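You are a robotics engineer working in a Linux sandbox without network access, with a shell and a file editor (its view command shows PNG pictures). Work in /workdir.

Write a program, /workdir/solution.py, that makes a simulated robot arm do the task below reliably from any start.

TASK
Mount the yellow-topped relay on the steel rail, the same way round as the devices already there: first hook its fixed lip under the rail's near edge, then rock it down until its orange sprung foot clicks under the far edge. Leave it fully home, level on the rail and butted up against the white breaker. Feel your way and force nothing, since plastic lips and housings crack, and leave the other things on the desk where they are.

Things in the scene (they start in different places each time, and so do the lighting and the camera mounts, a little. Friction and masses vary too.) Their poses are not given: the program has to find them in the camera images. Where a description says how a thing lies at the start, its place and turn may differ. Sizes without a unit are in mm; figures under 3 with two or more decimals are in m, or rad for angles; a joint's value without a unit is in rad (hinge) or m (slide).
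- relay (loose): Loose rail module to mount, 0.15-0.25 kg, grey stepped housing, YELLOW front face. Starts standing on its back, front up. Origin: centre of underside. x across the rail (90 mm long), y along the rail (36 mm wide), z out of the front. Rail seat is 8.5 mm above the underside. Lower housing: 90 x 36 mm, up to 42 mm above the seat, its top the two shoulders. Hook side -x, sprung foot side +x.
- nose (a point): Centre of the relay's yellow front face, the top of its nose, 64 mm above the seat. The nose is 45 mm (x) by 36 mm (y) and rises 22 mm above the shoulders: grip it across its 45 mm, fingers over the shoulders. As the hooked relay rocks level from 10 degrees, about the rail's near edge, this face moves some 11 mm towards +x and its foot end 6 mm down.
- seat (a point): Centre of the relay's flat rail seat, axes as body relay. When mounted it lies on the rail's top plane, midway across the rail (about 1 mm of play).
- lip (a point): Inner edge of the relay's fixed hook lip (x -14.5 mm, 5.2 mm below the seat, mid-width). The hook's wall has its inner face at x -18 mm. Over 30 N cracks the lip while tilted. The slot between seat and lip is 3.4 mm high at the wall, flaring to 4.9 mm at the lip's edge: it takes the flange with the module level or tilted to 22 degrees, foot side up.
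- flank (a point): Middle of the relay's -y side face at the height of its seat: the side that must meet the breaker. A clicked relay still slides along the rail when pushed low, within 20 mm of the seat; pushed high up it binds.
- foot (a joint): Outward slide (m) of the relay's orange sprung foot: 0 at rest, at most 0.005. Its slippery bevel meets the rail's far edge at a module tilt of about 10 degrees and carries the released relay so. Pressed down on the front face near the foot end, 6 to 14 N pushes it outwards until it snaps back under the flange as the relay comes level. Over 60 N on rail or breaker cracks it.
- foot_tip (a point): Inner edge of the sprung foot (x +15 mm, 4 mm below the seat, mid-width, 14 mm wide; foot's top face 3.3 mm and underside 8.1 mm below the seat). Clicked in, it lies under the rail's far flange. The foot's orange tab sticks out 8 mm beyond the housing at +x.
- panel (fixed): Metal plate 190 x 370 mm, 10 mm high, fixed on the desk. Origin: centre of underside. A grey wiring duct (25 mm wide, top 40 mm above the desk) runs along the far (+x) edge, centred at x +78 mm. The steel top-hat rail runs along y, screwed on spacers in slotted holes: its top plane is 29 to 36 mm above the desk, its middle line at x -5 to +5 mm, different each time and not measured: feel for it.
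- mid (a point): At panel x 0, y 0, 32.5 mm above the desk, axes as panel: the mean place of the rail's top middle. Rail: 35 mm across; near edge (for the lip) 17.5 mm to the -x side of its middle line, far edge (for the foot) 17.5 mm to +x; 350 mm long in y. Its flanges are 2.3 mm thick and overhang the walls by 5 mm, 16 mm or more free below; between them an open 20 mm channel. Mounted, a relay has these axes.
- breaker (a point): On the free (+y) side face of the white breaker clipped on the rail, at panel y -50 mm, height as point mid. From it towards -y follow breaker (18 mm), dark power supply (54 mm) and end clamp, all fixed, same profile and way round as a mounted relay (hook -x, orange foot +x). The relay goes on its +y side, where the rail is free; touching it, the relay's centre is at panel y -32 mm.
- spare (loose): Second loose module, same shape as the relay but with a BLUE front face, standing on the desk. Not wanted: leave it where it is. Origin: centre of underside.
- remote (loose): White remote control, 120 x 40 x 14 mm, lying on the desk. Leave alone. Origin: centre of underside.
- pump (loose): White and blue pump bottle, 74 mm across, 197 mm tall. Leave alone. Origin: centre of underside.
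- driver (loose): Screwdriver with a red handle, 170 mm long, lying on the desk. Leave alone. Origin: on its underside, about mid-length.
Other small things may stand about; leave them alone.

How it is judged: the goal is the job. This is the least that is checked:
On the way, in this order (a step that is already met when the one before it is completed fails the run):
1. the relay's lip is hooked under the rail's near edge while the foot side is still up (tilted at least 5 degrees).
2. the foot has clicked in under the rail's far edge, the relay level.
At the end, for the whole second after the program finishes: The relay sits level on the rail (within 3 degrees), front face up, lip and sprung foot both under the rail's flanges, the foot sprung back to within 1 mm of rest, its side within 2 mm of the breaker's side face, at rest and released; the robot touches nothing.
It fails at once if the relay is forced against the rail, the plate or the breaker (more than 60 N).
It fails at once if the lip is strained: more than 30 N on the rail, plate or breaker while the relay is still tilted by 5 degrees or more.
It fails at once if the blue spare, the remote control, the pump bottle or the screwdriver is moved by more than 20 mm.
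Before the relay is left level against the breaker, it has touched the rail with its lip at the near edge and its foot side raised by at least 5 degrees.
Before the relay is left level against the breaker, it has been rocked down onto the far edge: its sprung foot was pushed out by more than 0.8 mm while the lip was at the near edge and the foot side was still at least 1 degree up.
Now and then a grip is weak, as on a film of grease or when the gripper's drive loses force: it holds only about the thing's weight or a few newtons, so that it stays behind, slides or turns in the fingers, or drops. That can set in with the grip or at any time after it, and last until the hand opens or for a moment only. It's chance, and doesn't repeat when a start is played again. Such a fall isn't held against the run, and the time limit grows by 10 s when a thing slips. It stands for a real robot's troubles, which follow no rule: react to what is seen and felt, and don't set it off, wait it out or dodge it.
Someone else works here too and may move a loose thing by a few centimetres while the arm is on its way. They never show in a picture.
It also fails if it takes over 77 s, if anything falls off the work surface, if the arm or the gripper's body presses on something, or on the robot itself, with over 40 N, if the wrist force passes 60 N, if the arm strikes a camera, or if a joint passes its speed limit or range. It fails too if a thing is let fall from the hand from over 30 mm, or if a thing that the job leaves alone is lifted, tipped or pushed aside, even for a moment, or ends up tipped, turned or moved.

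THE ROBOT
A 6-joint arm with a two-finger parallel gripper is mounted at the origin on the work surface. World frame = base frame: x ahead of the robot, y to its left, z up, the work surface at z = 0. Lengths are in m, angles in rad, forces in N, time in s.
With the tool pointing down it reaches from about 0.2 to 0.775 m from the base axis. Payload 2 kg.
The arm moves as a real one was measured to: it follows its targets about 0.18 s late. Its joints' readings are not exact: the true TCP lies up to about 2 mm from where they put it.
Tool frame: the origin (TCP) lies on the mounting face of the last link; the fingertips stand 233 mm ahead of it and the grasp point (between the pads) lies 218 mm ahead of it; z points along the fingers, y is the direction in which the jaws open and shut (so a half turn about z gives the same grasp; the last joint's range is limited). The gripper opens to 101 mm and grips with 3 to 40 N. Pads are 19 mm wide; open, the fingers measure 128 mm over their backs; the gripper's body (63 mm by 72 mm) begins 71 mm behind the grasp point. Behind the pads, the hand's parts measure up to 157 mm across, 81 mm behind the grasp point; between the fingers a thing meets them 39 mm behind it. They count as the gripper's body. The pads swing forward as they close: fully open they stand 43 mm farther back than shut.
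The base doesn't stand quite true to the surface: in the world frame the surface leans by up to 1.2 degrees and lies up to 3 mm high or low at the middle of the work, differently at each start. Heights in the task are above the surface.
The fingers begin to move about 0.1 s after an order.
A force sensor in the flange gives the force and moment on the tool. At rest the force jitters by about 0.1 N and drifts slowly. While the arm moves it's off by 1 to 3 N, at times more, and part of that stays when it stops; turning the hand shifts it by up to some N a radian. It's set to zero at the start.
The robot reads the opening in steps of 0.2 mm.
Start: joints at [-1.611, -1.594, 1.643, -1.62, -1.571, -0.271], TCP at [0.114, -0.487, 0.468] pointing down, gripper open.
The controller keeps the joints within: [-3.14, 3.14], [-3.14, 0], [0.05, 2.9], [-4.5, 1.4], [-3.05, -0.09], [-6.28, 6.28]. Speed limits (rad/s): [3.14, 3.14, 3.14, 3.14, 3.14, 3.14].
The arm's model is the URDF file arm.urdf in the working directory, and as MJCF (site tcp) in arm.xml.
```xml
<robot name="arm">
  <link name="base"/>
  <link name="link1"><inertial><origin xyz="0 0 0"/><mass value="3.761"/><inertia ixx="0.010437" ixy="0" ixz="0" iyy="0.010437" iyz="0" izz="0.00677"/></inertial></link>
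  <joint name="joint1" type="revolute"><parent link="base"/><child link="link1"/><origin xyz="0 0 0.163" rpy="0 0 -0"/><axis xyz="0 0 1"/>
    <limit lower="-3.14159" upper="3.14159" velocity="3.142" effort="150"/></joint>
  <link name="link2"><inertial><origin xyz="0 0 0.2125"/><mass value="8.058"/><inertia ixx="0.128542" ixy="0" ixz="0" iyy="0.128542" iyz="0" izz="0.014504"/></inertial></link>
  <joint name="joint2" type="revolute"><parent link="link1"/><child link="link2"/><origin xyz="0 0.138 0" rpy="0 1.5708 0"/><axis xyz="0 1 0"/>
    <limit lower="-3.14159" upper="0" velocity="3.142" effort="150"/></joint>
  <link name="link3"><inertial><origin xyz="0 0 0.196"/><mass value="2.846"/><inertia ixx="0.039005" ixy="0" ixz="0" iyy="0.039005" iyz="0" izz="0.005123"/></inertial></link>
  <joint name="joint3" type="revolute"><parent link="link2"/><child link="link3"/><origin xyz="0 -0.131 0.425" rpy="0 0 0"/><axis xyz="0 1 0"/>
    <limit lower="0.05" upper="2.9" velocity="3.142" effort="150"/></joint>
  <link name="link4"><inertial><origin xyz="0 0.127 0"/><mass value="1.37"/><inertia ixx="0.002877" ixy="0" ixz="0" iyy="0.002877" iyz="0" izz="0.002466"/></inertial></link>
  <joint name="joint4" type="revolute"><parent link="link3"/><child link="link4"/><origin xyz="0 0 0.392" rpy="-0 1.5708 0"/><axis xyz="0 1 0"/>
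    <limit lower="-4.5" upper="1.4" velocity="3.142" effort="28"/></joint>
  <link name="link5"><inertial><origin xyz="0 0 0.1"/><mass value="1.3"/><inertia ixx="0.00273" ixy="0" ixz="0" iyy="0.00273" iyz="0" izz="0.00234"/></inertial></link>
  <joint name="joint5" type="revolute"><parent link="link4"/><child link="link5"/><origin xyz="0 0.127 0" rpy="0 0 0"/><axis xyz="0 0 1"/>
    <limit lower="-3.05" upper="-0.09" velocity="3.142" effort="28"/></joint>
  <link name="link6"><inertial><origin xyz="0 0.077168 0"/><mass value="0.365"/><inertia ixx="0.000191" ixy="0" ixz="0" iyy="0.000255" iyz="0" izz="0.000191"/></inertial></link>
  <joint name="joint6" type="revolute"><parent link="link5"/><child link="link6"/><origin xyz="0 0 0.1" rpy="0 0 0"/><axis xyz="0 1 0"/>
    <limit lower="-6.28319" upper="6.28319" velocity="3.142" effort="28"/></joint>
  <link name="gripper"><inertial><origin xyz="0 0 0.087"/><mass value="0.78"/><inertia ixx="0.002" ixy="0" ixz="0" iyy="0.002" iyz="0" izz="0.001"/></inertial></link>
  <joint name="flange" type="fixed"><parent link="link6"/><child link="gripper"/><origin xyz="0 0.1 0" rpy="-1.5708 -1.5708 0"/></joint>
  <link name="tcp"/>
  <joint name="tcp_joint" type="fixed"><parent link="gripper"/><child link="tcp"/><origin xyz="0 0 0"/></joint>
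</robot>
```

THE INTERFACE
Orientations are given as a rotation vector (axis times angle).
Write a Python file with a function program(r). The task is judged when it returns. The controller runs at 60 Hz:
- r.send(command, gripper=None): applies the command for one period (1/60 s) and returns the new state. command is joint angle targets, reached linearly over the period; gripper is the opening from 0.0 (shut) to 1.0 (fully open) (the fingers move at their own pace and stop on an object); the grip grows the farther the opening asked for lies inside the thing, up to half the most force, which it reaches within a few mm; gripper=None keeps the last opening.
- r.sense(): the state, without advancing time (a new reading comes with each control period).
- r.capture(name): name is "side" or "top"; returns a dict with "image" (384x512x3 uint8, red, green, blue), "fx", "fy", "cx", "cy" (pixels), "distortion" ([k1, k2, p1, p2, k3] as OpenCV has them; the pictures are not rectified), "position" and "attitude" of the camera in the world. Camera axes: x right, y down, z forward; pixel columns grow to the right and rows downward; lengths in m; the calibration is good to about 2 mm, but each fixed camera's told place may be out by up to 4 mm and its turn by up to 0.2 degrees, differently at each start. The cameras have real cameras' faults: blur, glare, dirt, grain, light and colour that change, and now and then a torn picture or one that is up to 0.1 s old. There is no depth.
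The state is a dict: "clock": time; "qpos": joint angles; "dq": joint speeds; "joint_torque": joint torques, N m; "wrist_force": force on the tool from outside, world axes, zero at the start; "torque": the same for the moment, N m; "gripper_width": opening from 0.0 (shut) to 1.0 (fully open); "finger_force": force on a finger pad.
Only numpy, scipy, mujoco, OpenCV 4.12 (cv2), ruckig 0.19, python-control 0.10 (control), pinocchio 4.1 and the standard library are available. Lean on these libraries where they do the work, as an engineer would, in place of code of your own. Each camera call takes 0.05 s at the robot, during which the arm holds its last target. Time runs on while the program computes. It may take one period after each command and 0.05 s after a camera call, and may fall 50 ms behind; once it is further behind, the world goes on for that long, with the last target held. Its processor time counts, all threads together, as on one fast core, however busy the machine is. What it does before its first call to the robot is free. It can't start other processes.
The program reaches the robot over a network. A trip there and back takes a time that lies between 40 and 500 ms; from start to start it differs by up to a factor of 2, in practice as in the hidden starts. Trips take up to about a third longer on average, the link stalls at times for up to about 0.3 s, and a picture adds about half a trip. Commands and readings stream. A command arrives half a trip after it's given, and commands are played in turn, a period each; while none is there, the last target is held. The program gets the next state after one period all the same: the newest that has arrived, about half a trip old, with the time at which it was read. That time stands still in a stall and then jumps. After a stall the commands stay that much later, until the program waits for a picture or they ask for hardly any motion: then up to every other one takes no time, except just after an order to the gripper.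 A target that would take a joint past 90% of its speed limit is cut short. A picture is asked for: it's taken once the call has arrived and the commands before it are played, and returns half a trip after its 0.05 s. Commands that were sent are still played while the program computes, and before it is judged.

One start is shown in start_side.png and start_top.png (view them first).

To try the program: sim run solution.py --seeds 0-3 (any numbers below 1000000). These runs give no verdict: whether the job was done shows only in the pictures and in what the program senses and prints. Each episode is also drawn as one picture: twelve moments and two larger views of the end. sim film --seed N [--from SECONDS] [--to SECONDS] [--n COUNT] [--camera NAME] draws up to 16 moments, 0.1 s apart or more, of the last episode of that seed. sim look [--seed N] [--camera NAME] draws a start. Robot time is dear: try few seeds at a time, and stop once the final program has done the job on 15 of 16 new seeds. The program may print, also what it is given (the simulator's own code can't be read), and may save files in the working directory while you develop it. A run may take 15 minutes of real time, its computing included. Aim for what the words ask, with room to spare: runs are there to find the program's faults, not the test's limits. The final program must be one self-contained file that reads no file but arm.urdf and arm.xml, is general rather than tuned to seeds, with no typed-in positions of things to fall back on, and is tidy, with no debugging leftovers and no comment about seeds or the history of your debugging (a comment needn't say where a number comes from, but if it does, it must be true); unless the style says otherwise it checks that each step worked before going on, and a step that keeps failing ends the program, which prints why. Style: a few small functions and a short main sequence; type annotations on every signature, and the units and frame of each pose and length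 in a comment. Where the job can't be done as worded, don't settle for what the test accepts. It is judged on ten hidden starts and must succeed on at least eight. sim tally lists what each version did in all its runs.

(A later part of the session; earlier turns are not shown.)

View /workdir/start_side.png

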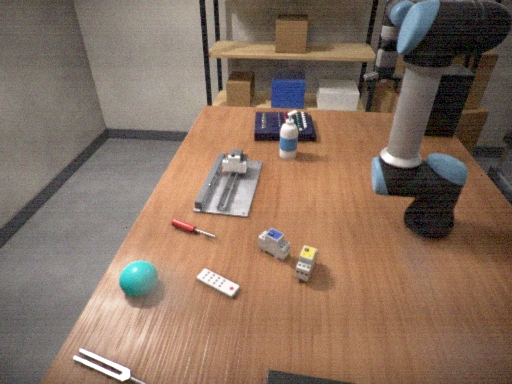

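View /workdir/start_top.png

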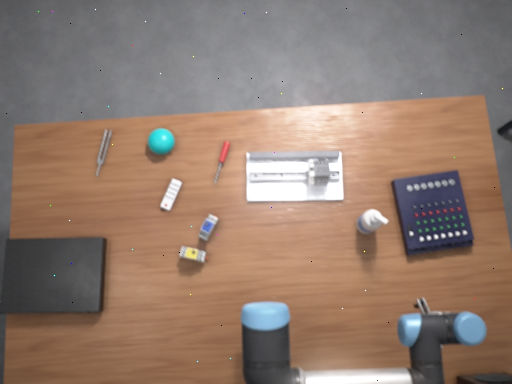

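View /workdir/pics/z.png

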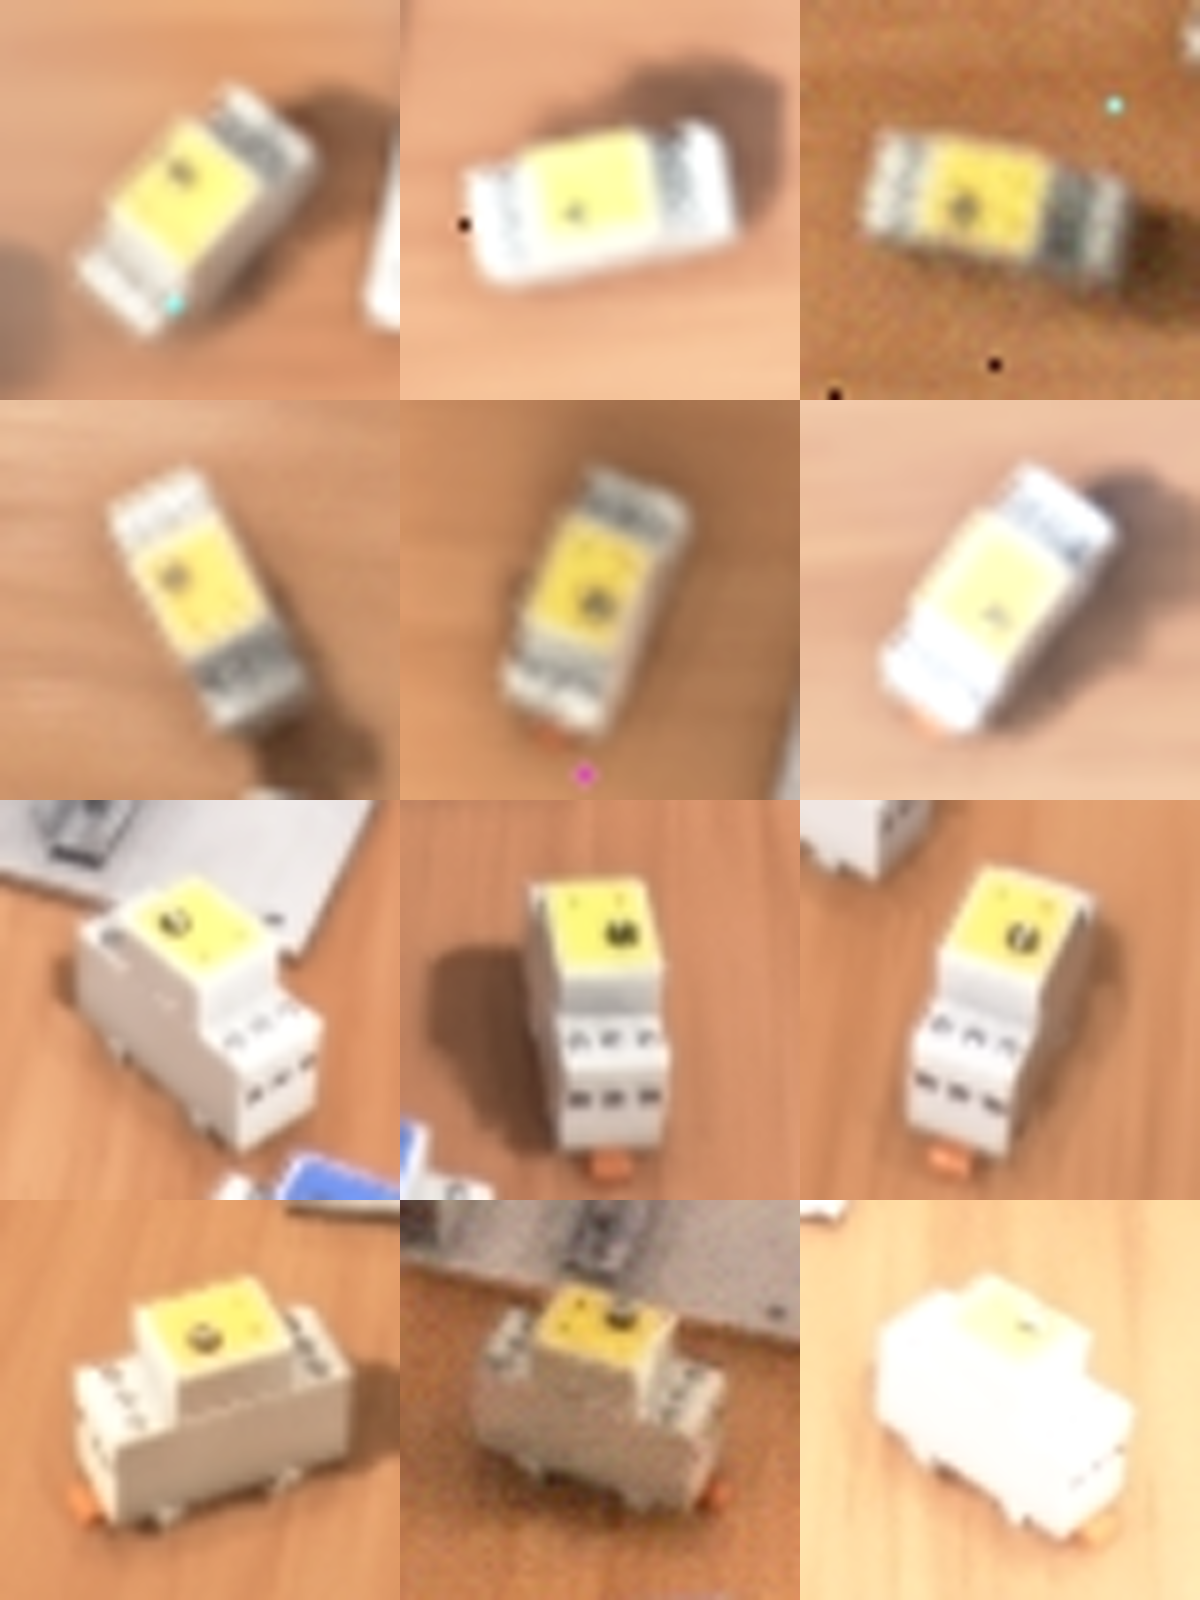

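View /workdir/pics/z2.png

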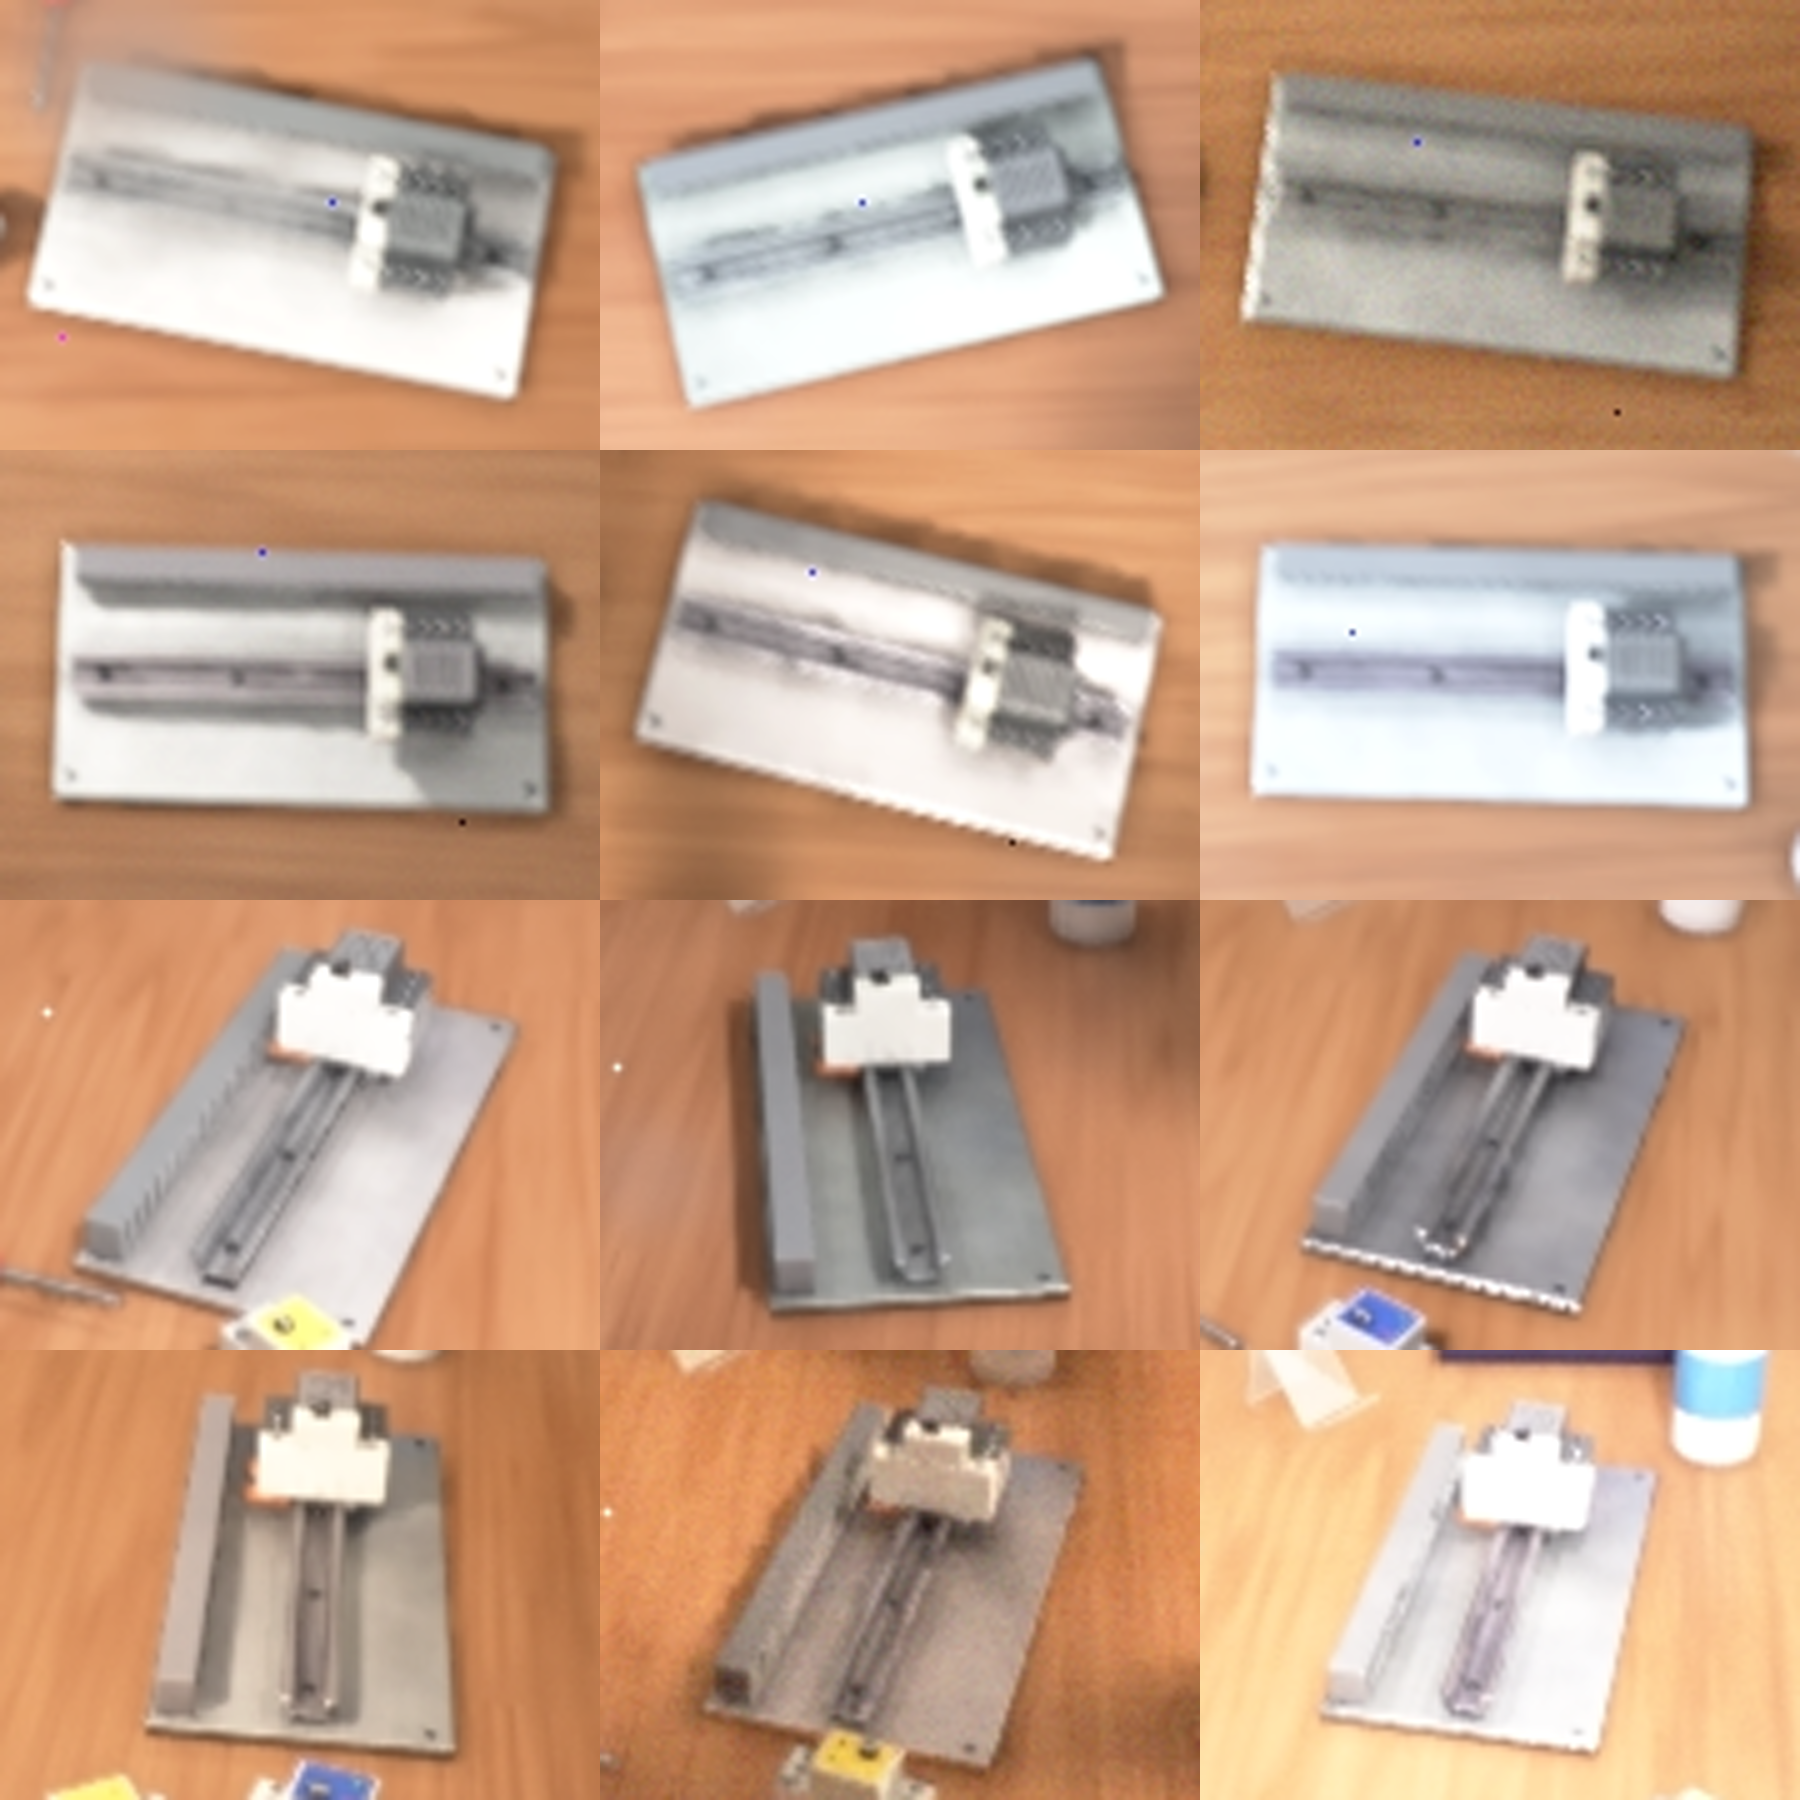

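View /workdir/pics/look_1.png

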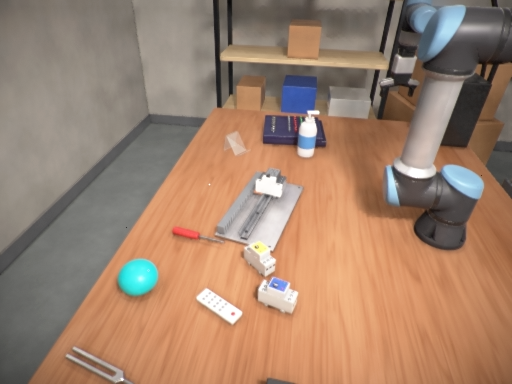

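```bash
cd /workdir; cat > vis.py <<'E'
import itertools
from dataclasses import dataclass
import cv2
import numpy as np
from scipy.ndimage import maximum_filter
from scipy.optimize import minimize
from scipy.spatial.transform import Rotation
cv2.setNumThreads(1)
Array = np.ndarray
MM = 1e-3
DEG = np.pi / 180

# Shapes, as boxes (low corner, high corner) in m. Relay and devices: seat frame. Plate: panel frame.
RELAY = MM * np.array([[[-45, -18, 0], [45, 18, 42]], [[-22.5, -18, 42], [22.5, 18, 64]]])
PLATE = MM * np.array([[[-95, -185, 0], [95, 185, 10]], [[65.5, -175, 10], [90.5, 175, 40]]])
DEVICES = MM * np.array([[[-45, -68, 0], [45, -50, 42]], [[-22.5, -68, 42], [22.5, -50, 64]],
                         [[-45, -122, 0], [45, -68, 42]], [[-22.5, -122, 42], [22.5, -68, 64]]])
NOSE = MM * np.array([0, 0, 64])
DIAL = MM * np.array([7, 7, 65])
SEAT_HEIGHT = 8.5 * MM
RAIL_HEIGHT = 32.5 * MM


def shift(x: float = 0, y: float = 0, z: float = 0) -> Array:
    pose = np.eye(4)
    pose[:3, 3] = x, y, z
    return pose


def turn(axis: str, angle: float) -> Array:
    pose = np.eye(4)
    pose[:3, :3] = Rotation.from_euler(axis, angle).as_matrix()
    return pose


def apply(pose: Array, points: Array) -> Array:
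    return points @ pose[:3, :3].T + pose[:3, 3]


class View:
    def __init__(self, shots: list[dict]) -> None:
        shot = shots[0]
        self.image = np.median([s["image"] for s in shots], axis=0).astype(np.float32)
        self.matrix = np.array([[shot["fx"], 0, shot["cx"]], [0, shot["fy"], shot["cy"]], [0, 0, 1]])
        self.distortion = np.asarray(shot["distortion"], float)
        self.position = np.asarray(shot["position"], float)
        self.axes = Rotation.from_rotvec(shot["attitude"]).as_matrix()
        smooth = cv2.GaussianBlur(self.image, (0, 0), 0.6)
        self.slopes = [cv2.Scharr(smooth, -1, dx, 1 - dx, scale=1 / 32) for dx in (1, 0)]

    def project(self, points: Array) -> Array:
        local = (points.reshape(-1, 3) - self.position) @ self.axes
        return cv2.projectPoints(local, np.zeros(3), np.zeros(3), self.matrix, self.distortion)[0][:, 0]

    def unproject(self, pixel: Array, height: float) -> Array:
        flat = cv2.undistortPoints(np.array([[pixel]], float), self.matrix, self.distortion)[0, 0]
        ray = self.axes @ np.append(flat, 1)
        return self.position + ray * (height - self.position[2]) / ray[2]

    def colours(self, points: Array) -> Array:
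        return sample(self.image, self.project(points))


def sample(image: Array, pixels: Array) -> Array:
    grid = pixels.astype(np.float32).reshape(-1, pixels.shape[-2], 2)
    return cv2.remap(image, grid, None, cv2.INTER_CUBIC, borderMode=cv2.BORDER_REPLICATE).reshape(*pixels.shape[:-1], 3)


def visible_edges(boxes: Array, eye: Array) -> tuple[Array, Array]:
    points, tangents = [], []
    for (low, high), axis in itertools.product(boxes, range(3)):
        ticks = [[a, b] for a, b in zip(low, high)]
        ticks[axis] = np.linspace(low[axis], high[axis], 2 + int((high - low)[axis] / (6 * MM)))[1:-1]
        new = list(itertools.product(*ticks))
        points += new
        tangents += [np.eye(3)[axis]] * len(new)
    points, tangents = np.array(points), np.array(tangents)
    cuts = (boxes[:, :, None] - points) / (eye - points)
    enter, leave = cuts.min(axis=1).max(axis=2), cuts.max(axis=1).min(axis=2)
    seen = ~np.any(leave - np.maximum(enter, 0) > 1e-4, axis=0)
    return points[seen], tangents[seen]


def edge_score(view: View, edges: tuple[Array, Array], pose: Array) -> float:
    points, tangents = edges
    pixels, ahead = np.split(view.project(apply(pose, np.vstack([points, points + MM * tangents]))), 2)
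    along = (ahead - pixels) / np.linalg.norm(ahead - pixels, axis=1, keepdims=True)
    du, dv = (sample(slope, pixels) for slope in view.slopes)
    across = np.linalg.norm(du * along[:, 1:] - dv * along[:, :1], axis=1)
    lengthwise = np.linalg.norm(du * along[:, :1] + dv * along[:, 1:], axis=1)
    return float(np.mean(np.sqrt(across + 4) - np.sqrt(lengthwise + 4)))


def fit(view: View, boxes: Array, guesses: list[Array]) -> tuple[Array, float]:
    def edges_at(pose):
        return visible_edges(boxes, apply(np.linalg.inv(pose), view.position))
    start = max(guesses, key=lambda pose: edge_score(view, edges_at(pose), pose))
    edges = edges_at(start)
    def moved(p):
        return shift(*start[:3, 3] + MM * np.append(p[:2], 0)) @ turn("z", p[2] * DEG) @ shift(*-start[:3, 3]) @ start
    best = minimize(lambda p: -edge_score(view, edges, moved(p)), np.zeros(3), method="Nelder-Mead",
                    options={"initial_simplex": np.vstack([np.zeros(3), np.diag([3, 3, 2])]), "xatol": 0.05, "fatol": 1e-2})
    return moved(best.x), -best.fun


def triangulate(views, points, height):
    normal = np.diag([0, 0, 1 / (4 * MM) ** 2])
    total = normal @ [0, 0, height]
    for view, point in zip(views, points):
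        ray = point - view.position
        weight = (np.eye(3) - np.outer(ray, ray) / (ray @ ray)) / ((2.3 * MM) ** 2 + (0.12 * DEG) ** 2 * (ray @ ray))
        normal, total = normal + weight, total + weight @ point
    return np.linalg.solve(normal, total)


def rough_panel(top: View) -> Array:
    cell, half = 5 * MM, 46
    ticks = np.arange(-1, 1, cell)
    corners = np.array([[0, 0], [399, 0], [399, 399], [0, 399]])
    pixels = top.project(np.c_[ticks[corners], np.full(4, 10 * MM)])
    warp = cv2.getPerspectiveTransform(np.float32(pixels), np.float32(corners))
    red, _, blue = cv2.split(cv2.warpPerspective(top.image, warp, (400, 400)))
    grey = np.clip((blue - red) / (blue + red + 1), -0.2, -0.03)
    cells = cell * np.stack(np.meshgrid(*[np.arange(-half, half + 1)] * 2), axis=-1)
    reach = np.hypot(*np.meshgrid(*[ticks[half:-half]] * 2))
    matches = []
    for yaw in np.arange(-90, 90, 3) * DEG:
        outside = (np.abs(cells @ turn("z", yaw)[:2, :2]) - PLATE[0, 1, :2]).max(axis=-1)
        inner, rim = (outside < 0), (outside > 0) & (outside < 20 * MM)
        match = cv2.matchTemplate(grey, np.float32(inner / inner.sum() - rim / rim.sum()), cv2.TM_CCORR)
        _, score, _, at = cv2.minMaxLoc(match, np.uint8((reach > 0.25) & (reach < 0.775)))
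        matches.append((score, yaw, *ticks[np.add(at, half)]))
    score, yaw, x, y = max(matches)
    if x * np.cos(yaw) + y * np.sin(yaw) < 0:
        yaw += np.pi
    return shift(x, y) @ turn("z", yaw), score


def yellowness(colours: Array) -> Array:
    red, green, blue = np.moveaxis(colours, -1, 0)
    return green - blue - 1.5 * np.abs(red - green)


def yellow_spots(view: View, height: float) -> list[Array]:
    yellow = cv2.GaussianBlur(np.maximum(cv2.medianBlur(yellowness(view.image), 3), 0), (0, 0), 3)
    peak = yellow - cv2.GaussianBlur(yellow, (0, 0), 8)
    rows, columns = np.nonzero((peak == maximum_filter(peak, 15)) & (peak > 4))
    order = np.argsort(-peak[rows, columns])
    spots = [view.unproject((columns[i], rows[i]), height) for i in order]
    #print(peak[rows,columns][order][:5].round())
    return [s for s in spots if 0.2 < np.hypot(*s[:2]) < 0.8][:3]

def heading(pose): return np.arctan2(pose[1,0],pose[0,0])
E
cat > tv.py <<'E'
from vis import *
import pickle,time,glob
np.set_printoptions(precision=1,suppress=True)
def f(p): return np.r_[p[:3,3]*1e3,heading(p)/DEG]
tiles=[];faces=[]
def draw(v,items,h,k):
    c=v.project(items[0][1][:3,3]+[0,0,.03])[0].round().astype(int); o=c-h
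    im=cv2.resize(v.image[o[1]:o[1]+2*h,o[0]:o[0]+2*h],None,fx=k,fy=k,interpolation=cv2.INTER_CUBIC).clip(0,255).astype(np.uint8)
    for b,p in items:
        for u in v.project(apply(p,visible_edges(b,apply(np.linalg.inv(p),v.position))[0])):
            cv2.circle(im,tuple(((u-o+.5)*k-.5).round().astype(int)),1,(0,0,255),-1)
    return im
for fn in sorted(glob.glob('data/s*.pkl')):
    d=pickle.load(open(fn,'rb')); t=time.process_time()
    vs=[View(d[n][:3]) for n in('top','side')]
    p0,s=rough_panel(vs[0]); print(fn,f(p0),s,time.process_time()-t)
    row=[];fr=[]
    for v in vs:
        p,s=fit(v,PLATE,[p0@shift(x*MM,y*MM) for x in(-8,-4,0,4,8) for y in (-10,-5,0,5,10)])
        q,s2=fit(v,DEVICES,[p@shift(x*MM,y*MM,RAIL_HEIGHT) for x in(-4,0,4) for y in (-4,0,4)])
        print('  panel',f(p),round(s,2),'dev',f(np.linalg.inv(p)@q),round(s2,2),time.process_time()-t)
        row.append(draw(v,[(PLATE,p),(DEVICES,q)],60,4))
        res=[fit(v,RELAY,[shift(*sp-NOSE)@turn('z',a*DEG) for a in range(0,180,10)]) for sp in yellow_spots(v,.0725)]
        print('  relay',[(f(p),round(s,2)) for p,s in res],time.process_time()-t)
        p=res[0][0]; row.append(draw(v,[(RELAY,p)],24,10))
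        g=np.stack(np.meshgrid(np.arange(-30,30,.25),-np.arange(-30,30,.25),[64.]),-1)[:,:,0]*MM
        fr.append(sample(v.image,v.project(apply(p,g)).reshape(240,240,2)).clip(0,255).astype(np.uint8))
    tiles.append(np.hstack(row)); faces.append(np.vstack(fr))
cv2.imwrite('pics/fit.png',np.vstack([tiles[i] for i in (0,2,4,5)])[...,::-1]);cv2.imwrite('pics/faces.png',np.hstack(faces)[...,::-1])
E
OMP_NUM_THREADS=1 python tv.py
```

View /workdir/pics/fit.png

View /workdir/pics/faces.png

```text
data/s0.pkl [570. -25.   0. -12.] 0.14497366547584534 0.11656168100000003
  panel [570.7 -22.6   0.  -12.1] 3.81 dev [ 9.1 -1.2 32.5 -1.8] 2.19 0.15846084300000002
  relay [(array([553.2, 239.4,   8.5, 138.5]), np.float64(2.34))] 0.18167513100000005
  panel [567.7 -24.2   0.  -12.2] 2.48 dev [-0.2 -2.3 32.5  2.4] 2.33 0.24625098
  relay [(array([545.5, 234.3,   8.5, 137.7]), np.float64(2.0))] 0.269446078
data/s1.pkl [565. -65.   0.  12.] 0.14681017398834229 0.10460236100000009
  panel [563.1 -63.4   0.   11.8] 3.99 dev [-0.3  1.1 32.5 -0.1] 2.09 0.147531034
  relay [(array([427.8, 258.4,   8.5, 100.8]), np.float64(3.16))] 0.17114264200000007
  panel [565.  -70.1   0.   10.9] 3.28 dev [ 3.1  0.7 32.5 -1.2] 3.33 0.23118141800000003
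  relay [(array([431. , 248.6,   8.5,  98.1]), np.float64(3.22)), (array([621. , 452.1,   8.5,  59.3]), np.float64(0.89))] 0.278624285
data/s2.pkl [ 525. -110.    0.   -9.] 0.14584997296333313 0.10489017
  panel [ 526.5 -109.     0.   -10.5] 2.94 dev [ 0.2 -1.1 32.5  0.5] 2.32 0.14856923399999988
  relay [(array([495.1, 301. ,   8.5,  74.6]), np.float64(2.46)), (array([ 383. , -479.3,    8.5,   24.3]), np.float64(0.98))] 0.19105061700000003
  panel [ 525.1 -112.3    0.   -10.2] 2.37 dev [-4.8 11.2 32.5  4. ] 2.92 0.24664380899999994
  relay [(array([494.7, 299.7,   8.5,  77.8]), np.float64(3.14))] 0.26978120699999997
data/s3.pkl [480. -65.   0.   0.] 0.15830187499523163 0.10437416099999997
  panel [479.6 -65.4   0.    2. ] 4.18 dev [-5.3  1.1 32.5  0.1] 2.65 0.14677311299999984
  relay [(array([571.9, 264.1,   8.5,  31.6]), np.float64(2.8)), (array([ 414.9, -439.5,    8.5,   37.1]), np.float64(0.97))] 0.183515431
  panel [479.4 -57.2   0.    2.1] 3.48 dev [-5.8  1.4 32.5 -1. ] 2.75 0.23539774099999988
  relay [(array([570.4, 268.7,   8.5,  31.7]), np.float64(2.21)), (array([ 417.9, -593.2,    8.5, -176.2]), np.float64(1.38))] 0.276362413
data/s4.pkl [ 515. -110.    0.  -12.] 0.14856639504432678 0.10123624700000011
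  panel [ 516.3 -109.5    0.   -11. ] 4.06 dev [ 2.5  0.4 32.5  0.9] 2.52 0.14893619400000002
  relay [(array([539.7, 158.2,   8.5, 163.7]), np.float64(2.57))] 0.17184743200000008
  panel [ 521.7 -112.3    0.   -10.9] 1.99 dev [ 1.3  5.1 32.5  0.6] 1.91 0.22623850400000012
  relay [(array([547.3, 161.7,   8.5,  90.5]), np.float64(0.99))] 0.24861510100000017
data/s5.pkl [ 540. -160.    0.   -6.] 0.13756728172302246 0.10105455699999988
  panel [ 537.4 -156.6    0.    -5.5] 3.68 dev [-4.2 -1.1 32.5  0.8] 1.85 0.14459832099999992
  relay [(array([399.6, 173.4,   8.5, 140.2]), np.float64(2.89))] 0.16674972799999987
  panel [ 541.8 -154.1    0.    -5.4] 2.53 dev [-9.   6.6 32.5  2.1] 1.78 0.22244100099999997
  relay [(array([399.1, 169.2,   8.5, 140.3]), np.float64(1.54)), (array([570.7, 137.7,   8.5,  85.6]), np.float64(0.49)), (array([609.8, 145.2,   8.5, 102.2]), np.float64(0.32))] 0.2784327739999999
```

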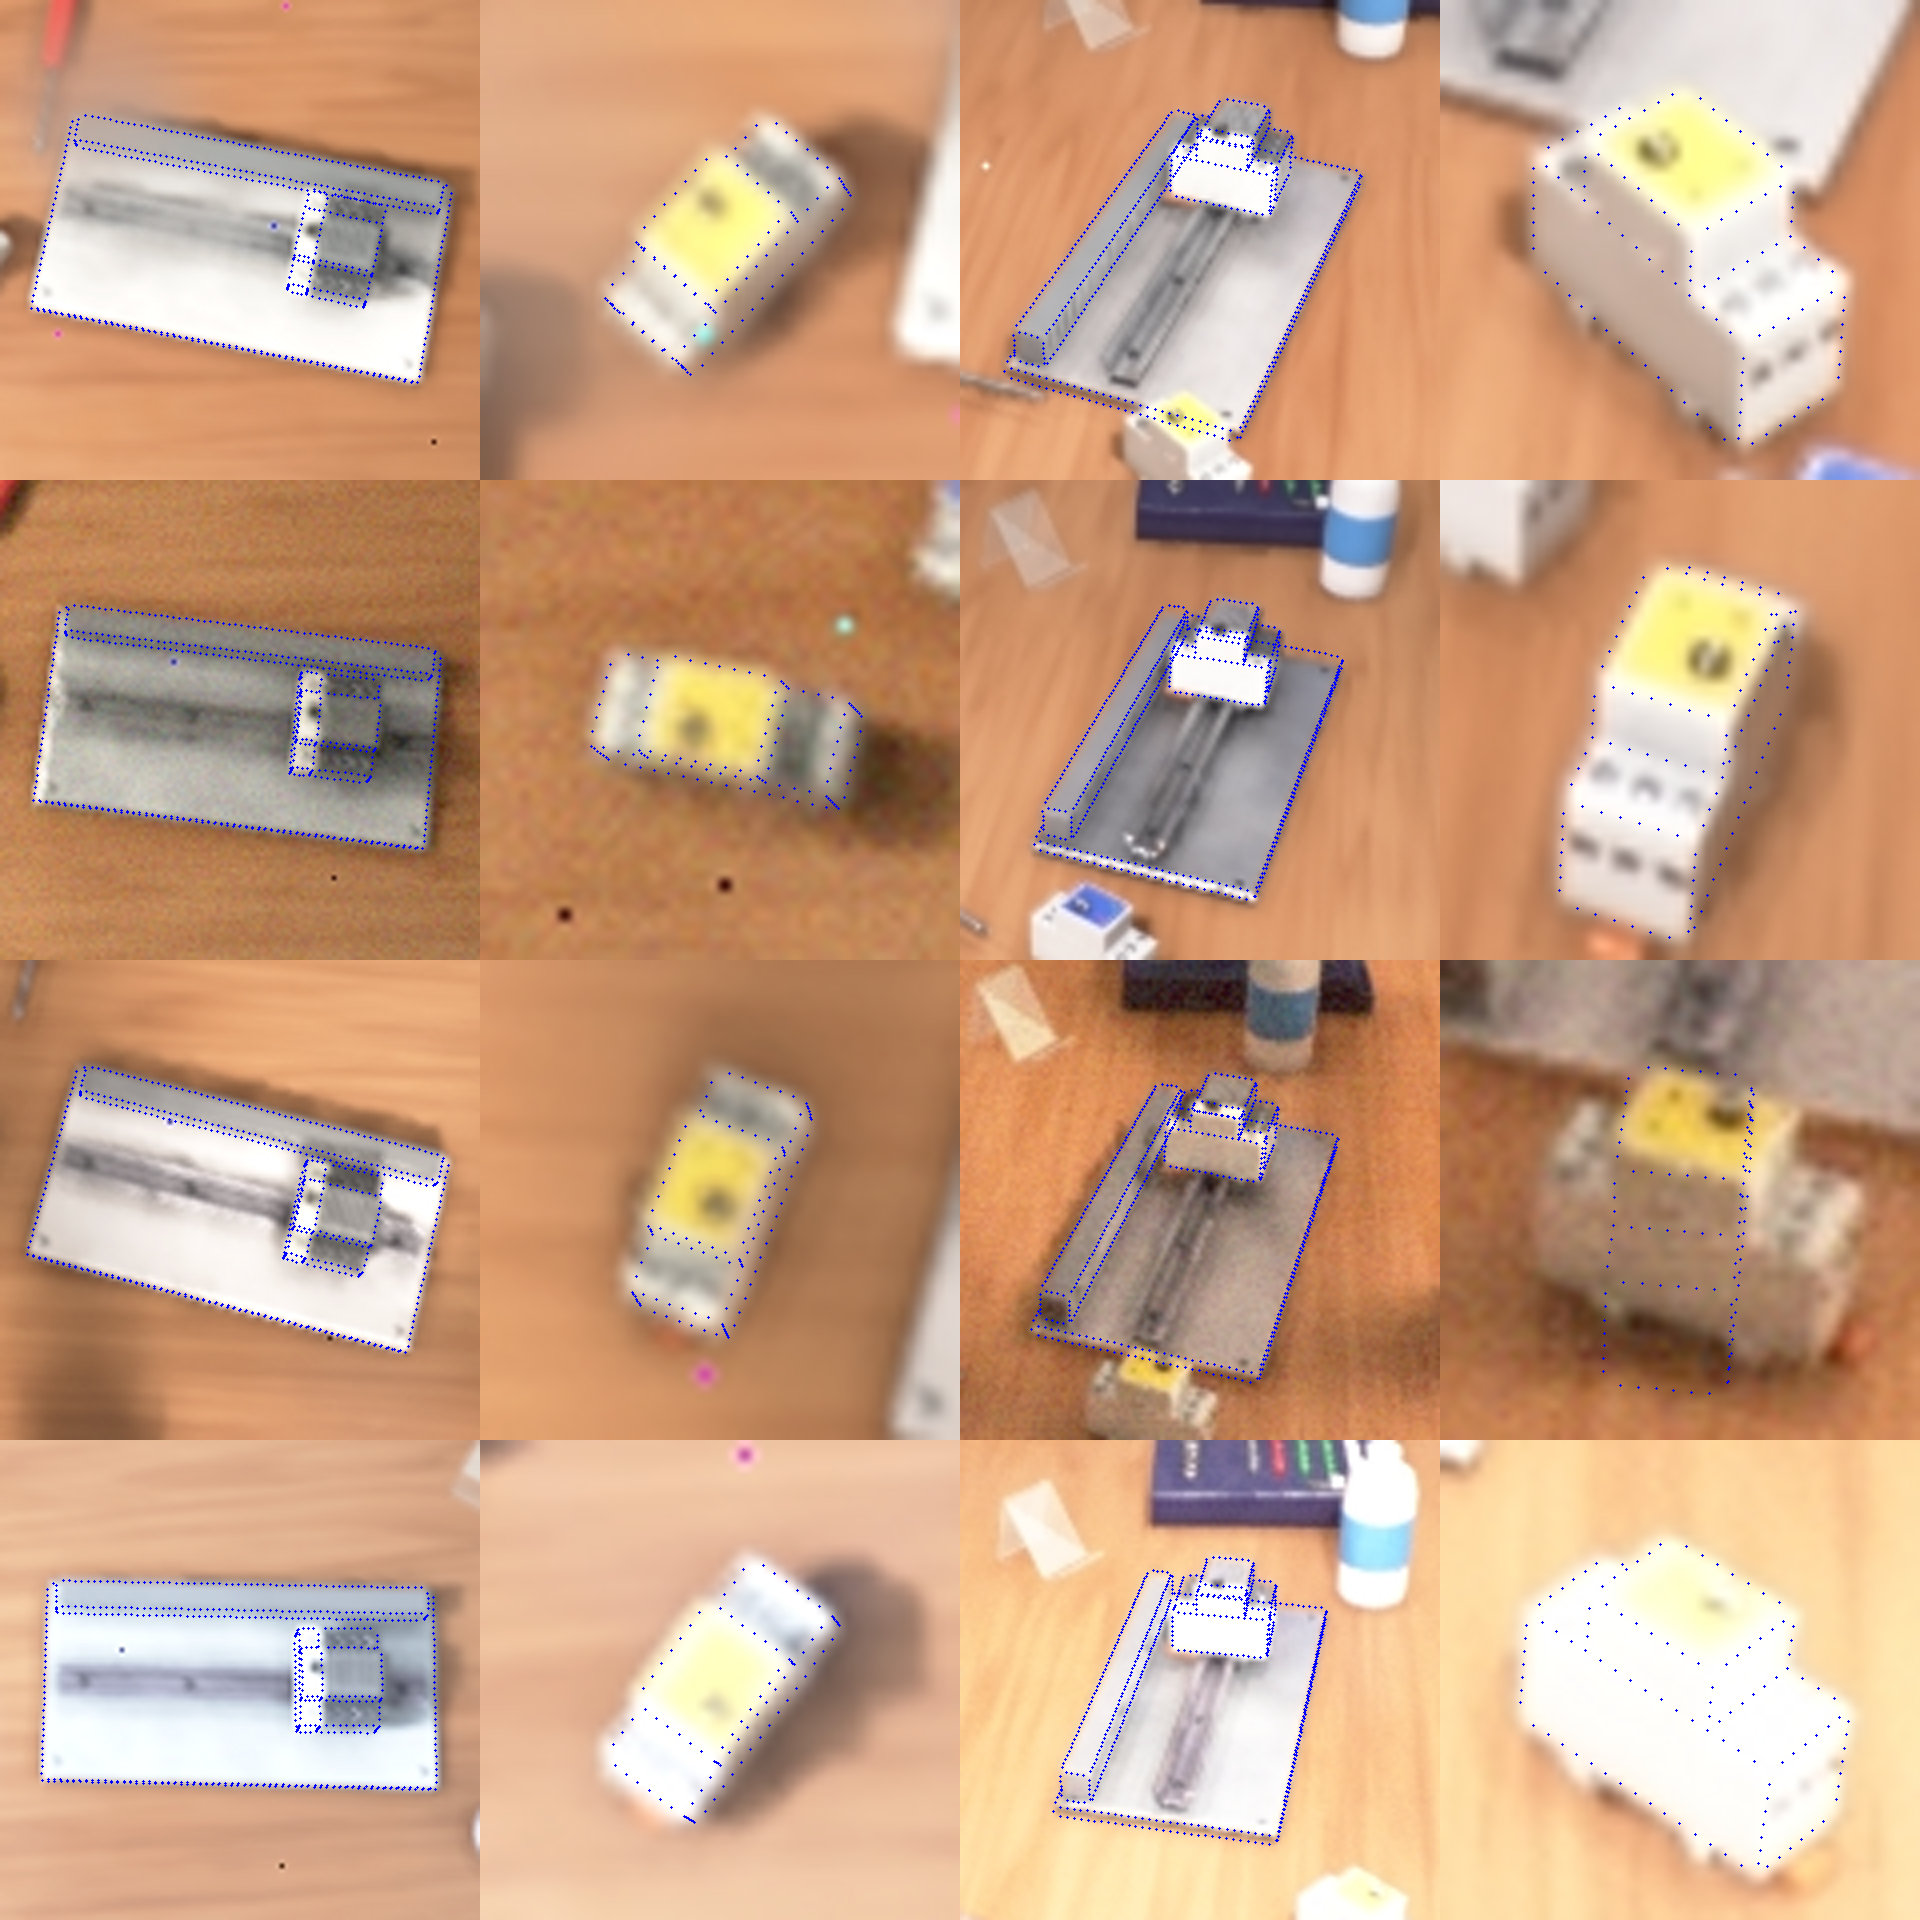

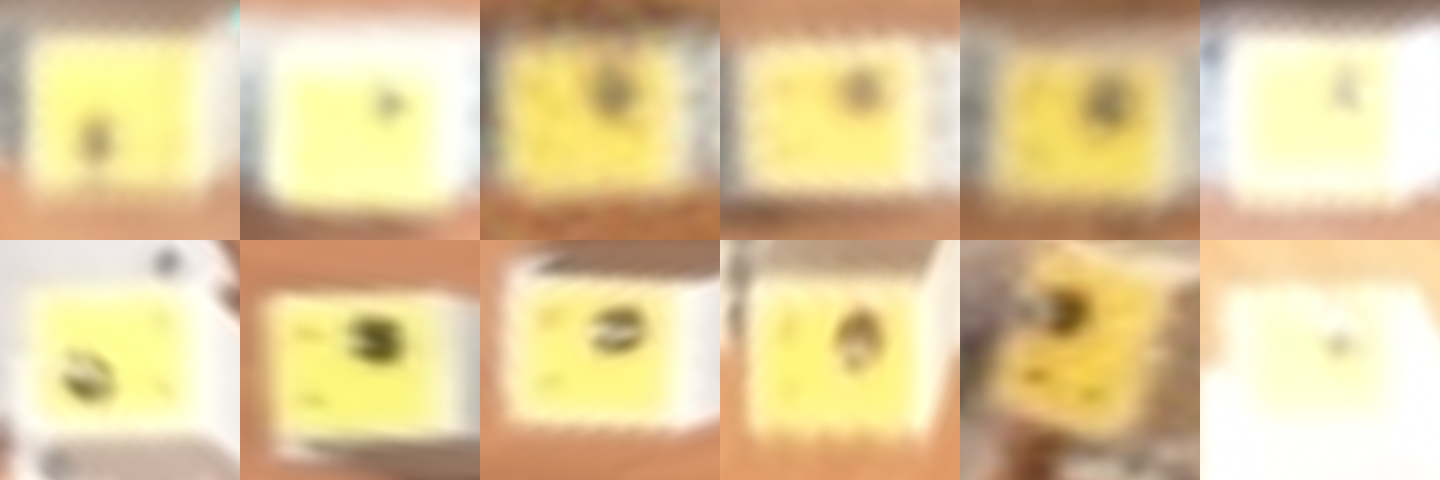

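View /workdir/pics/fit.png

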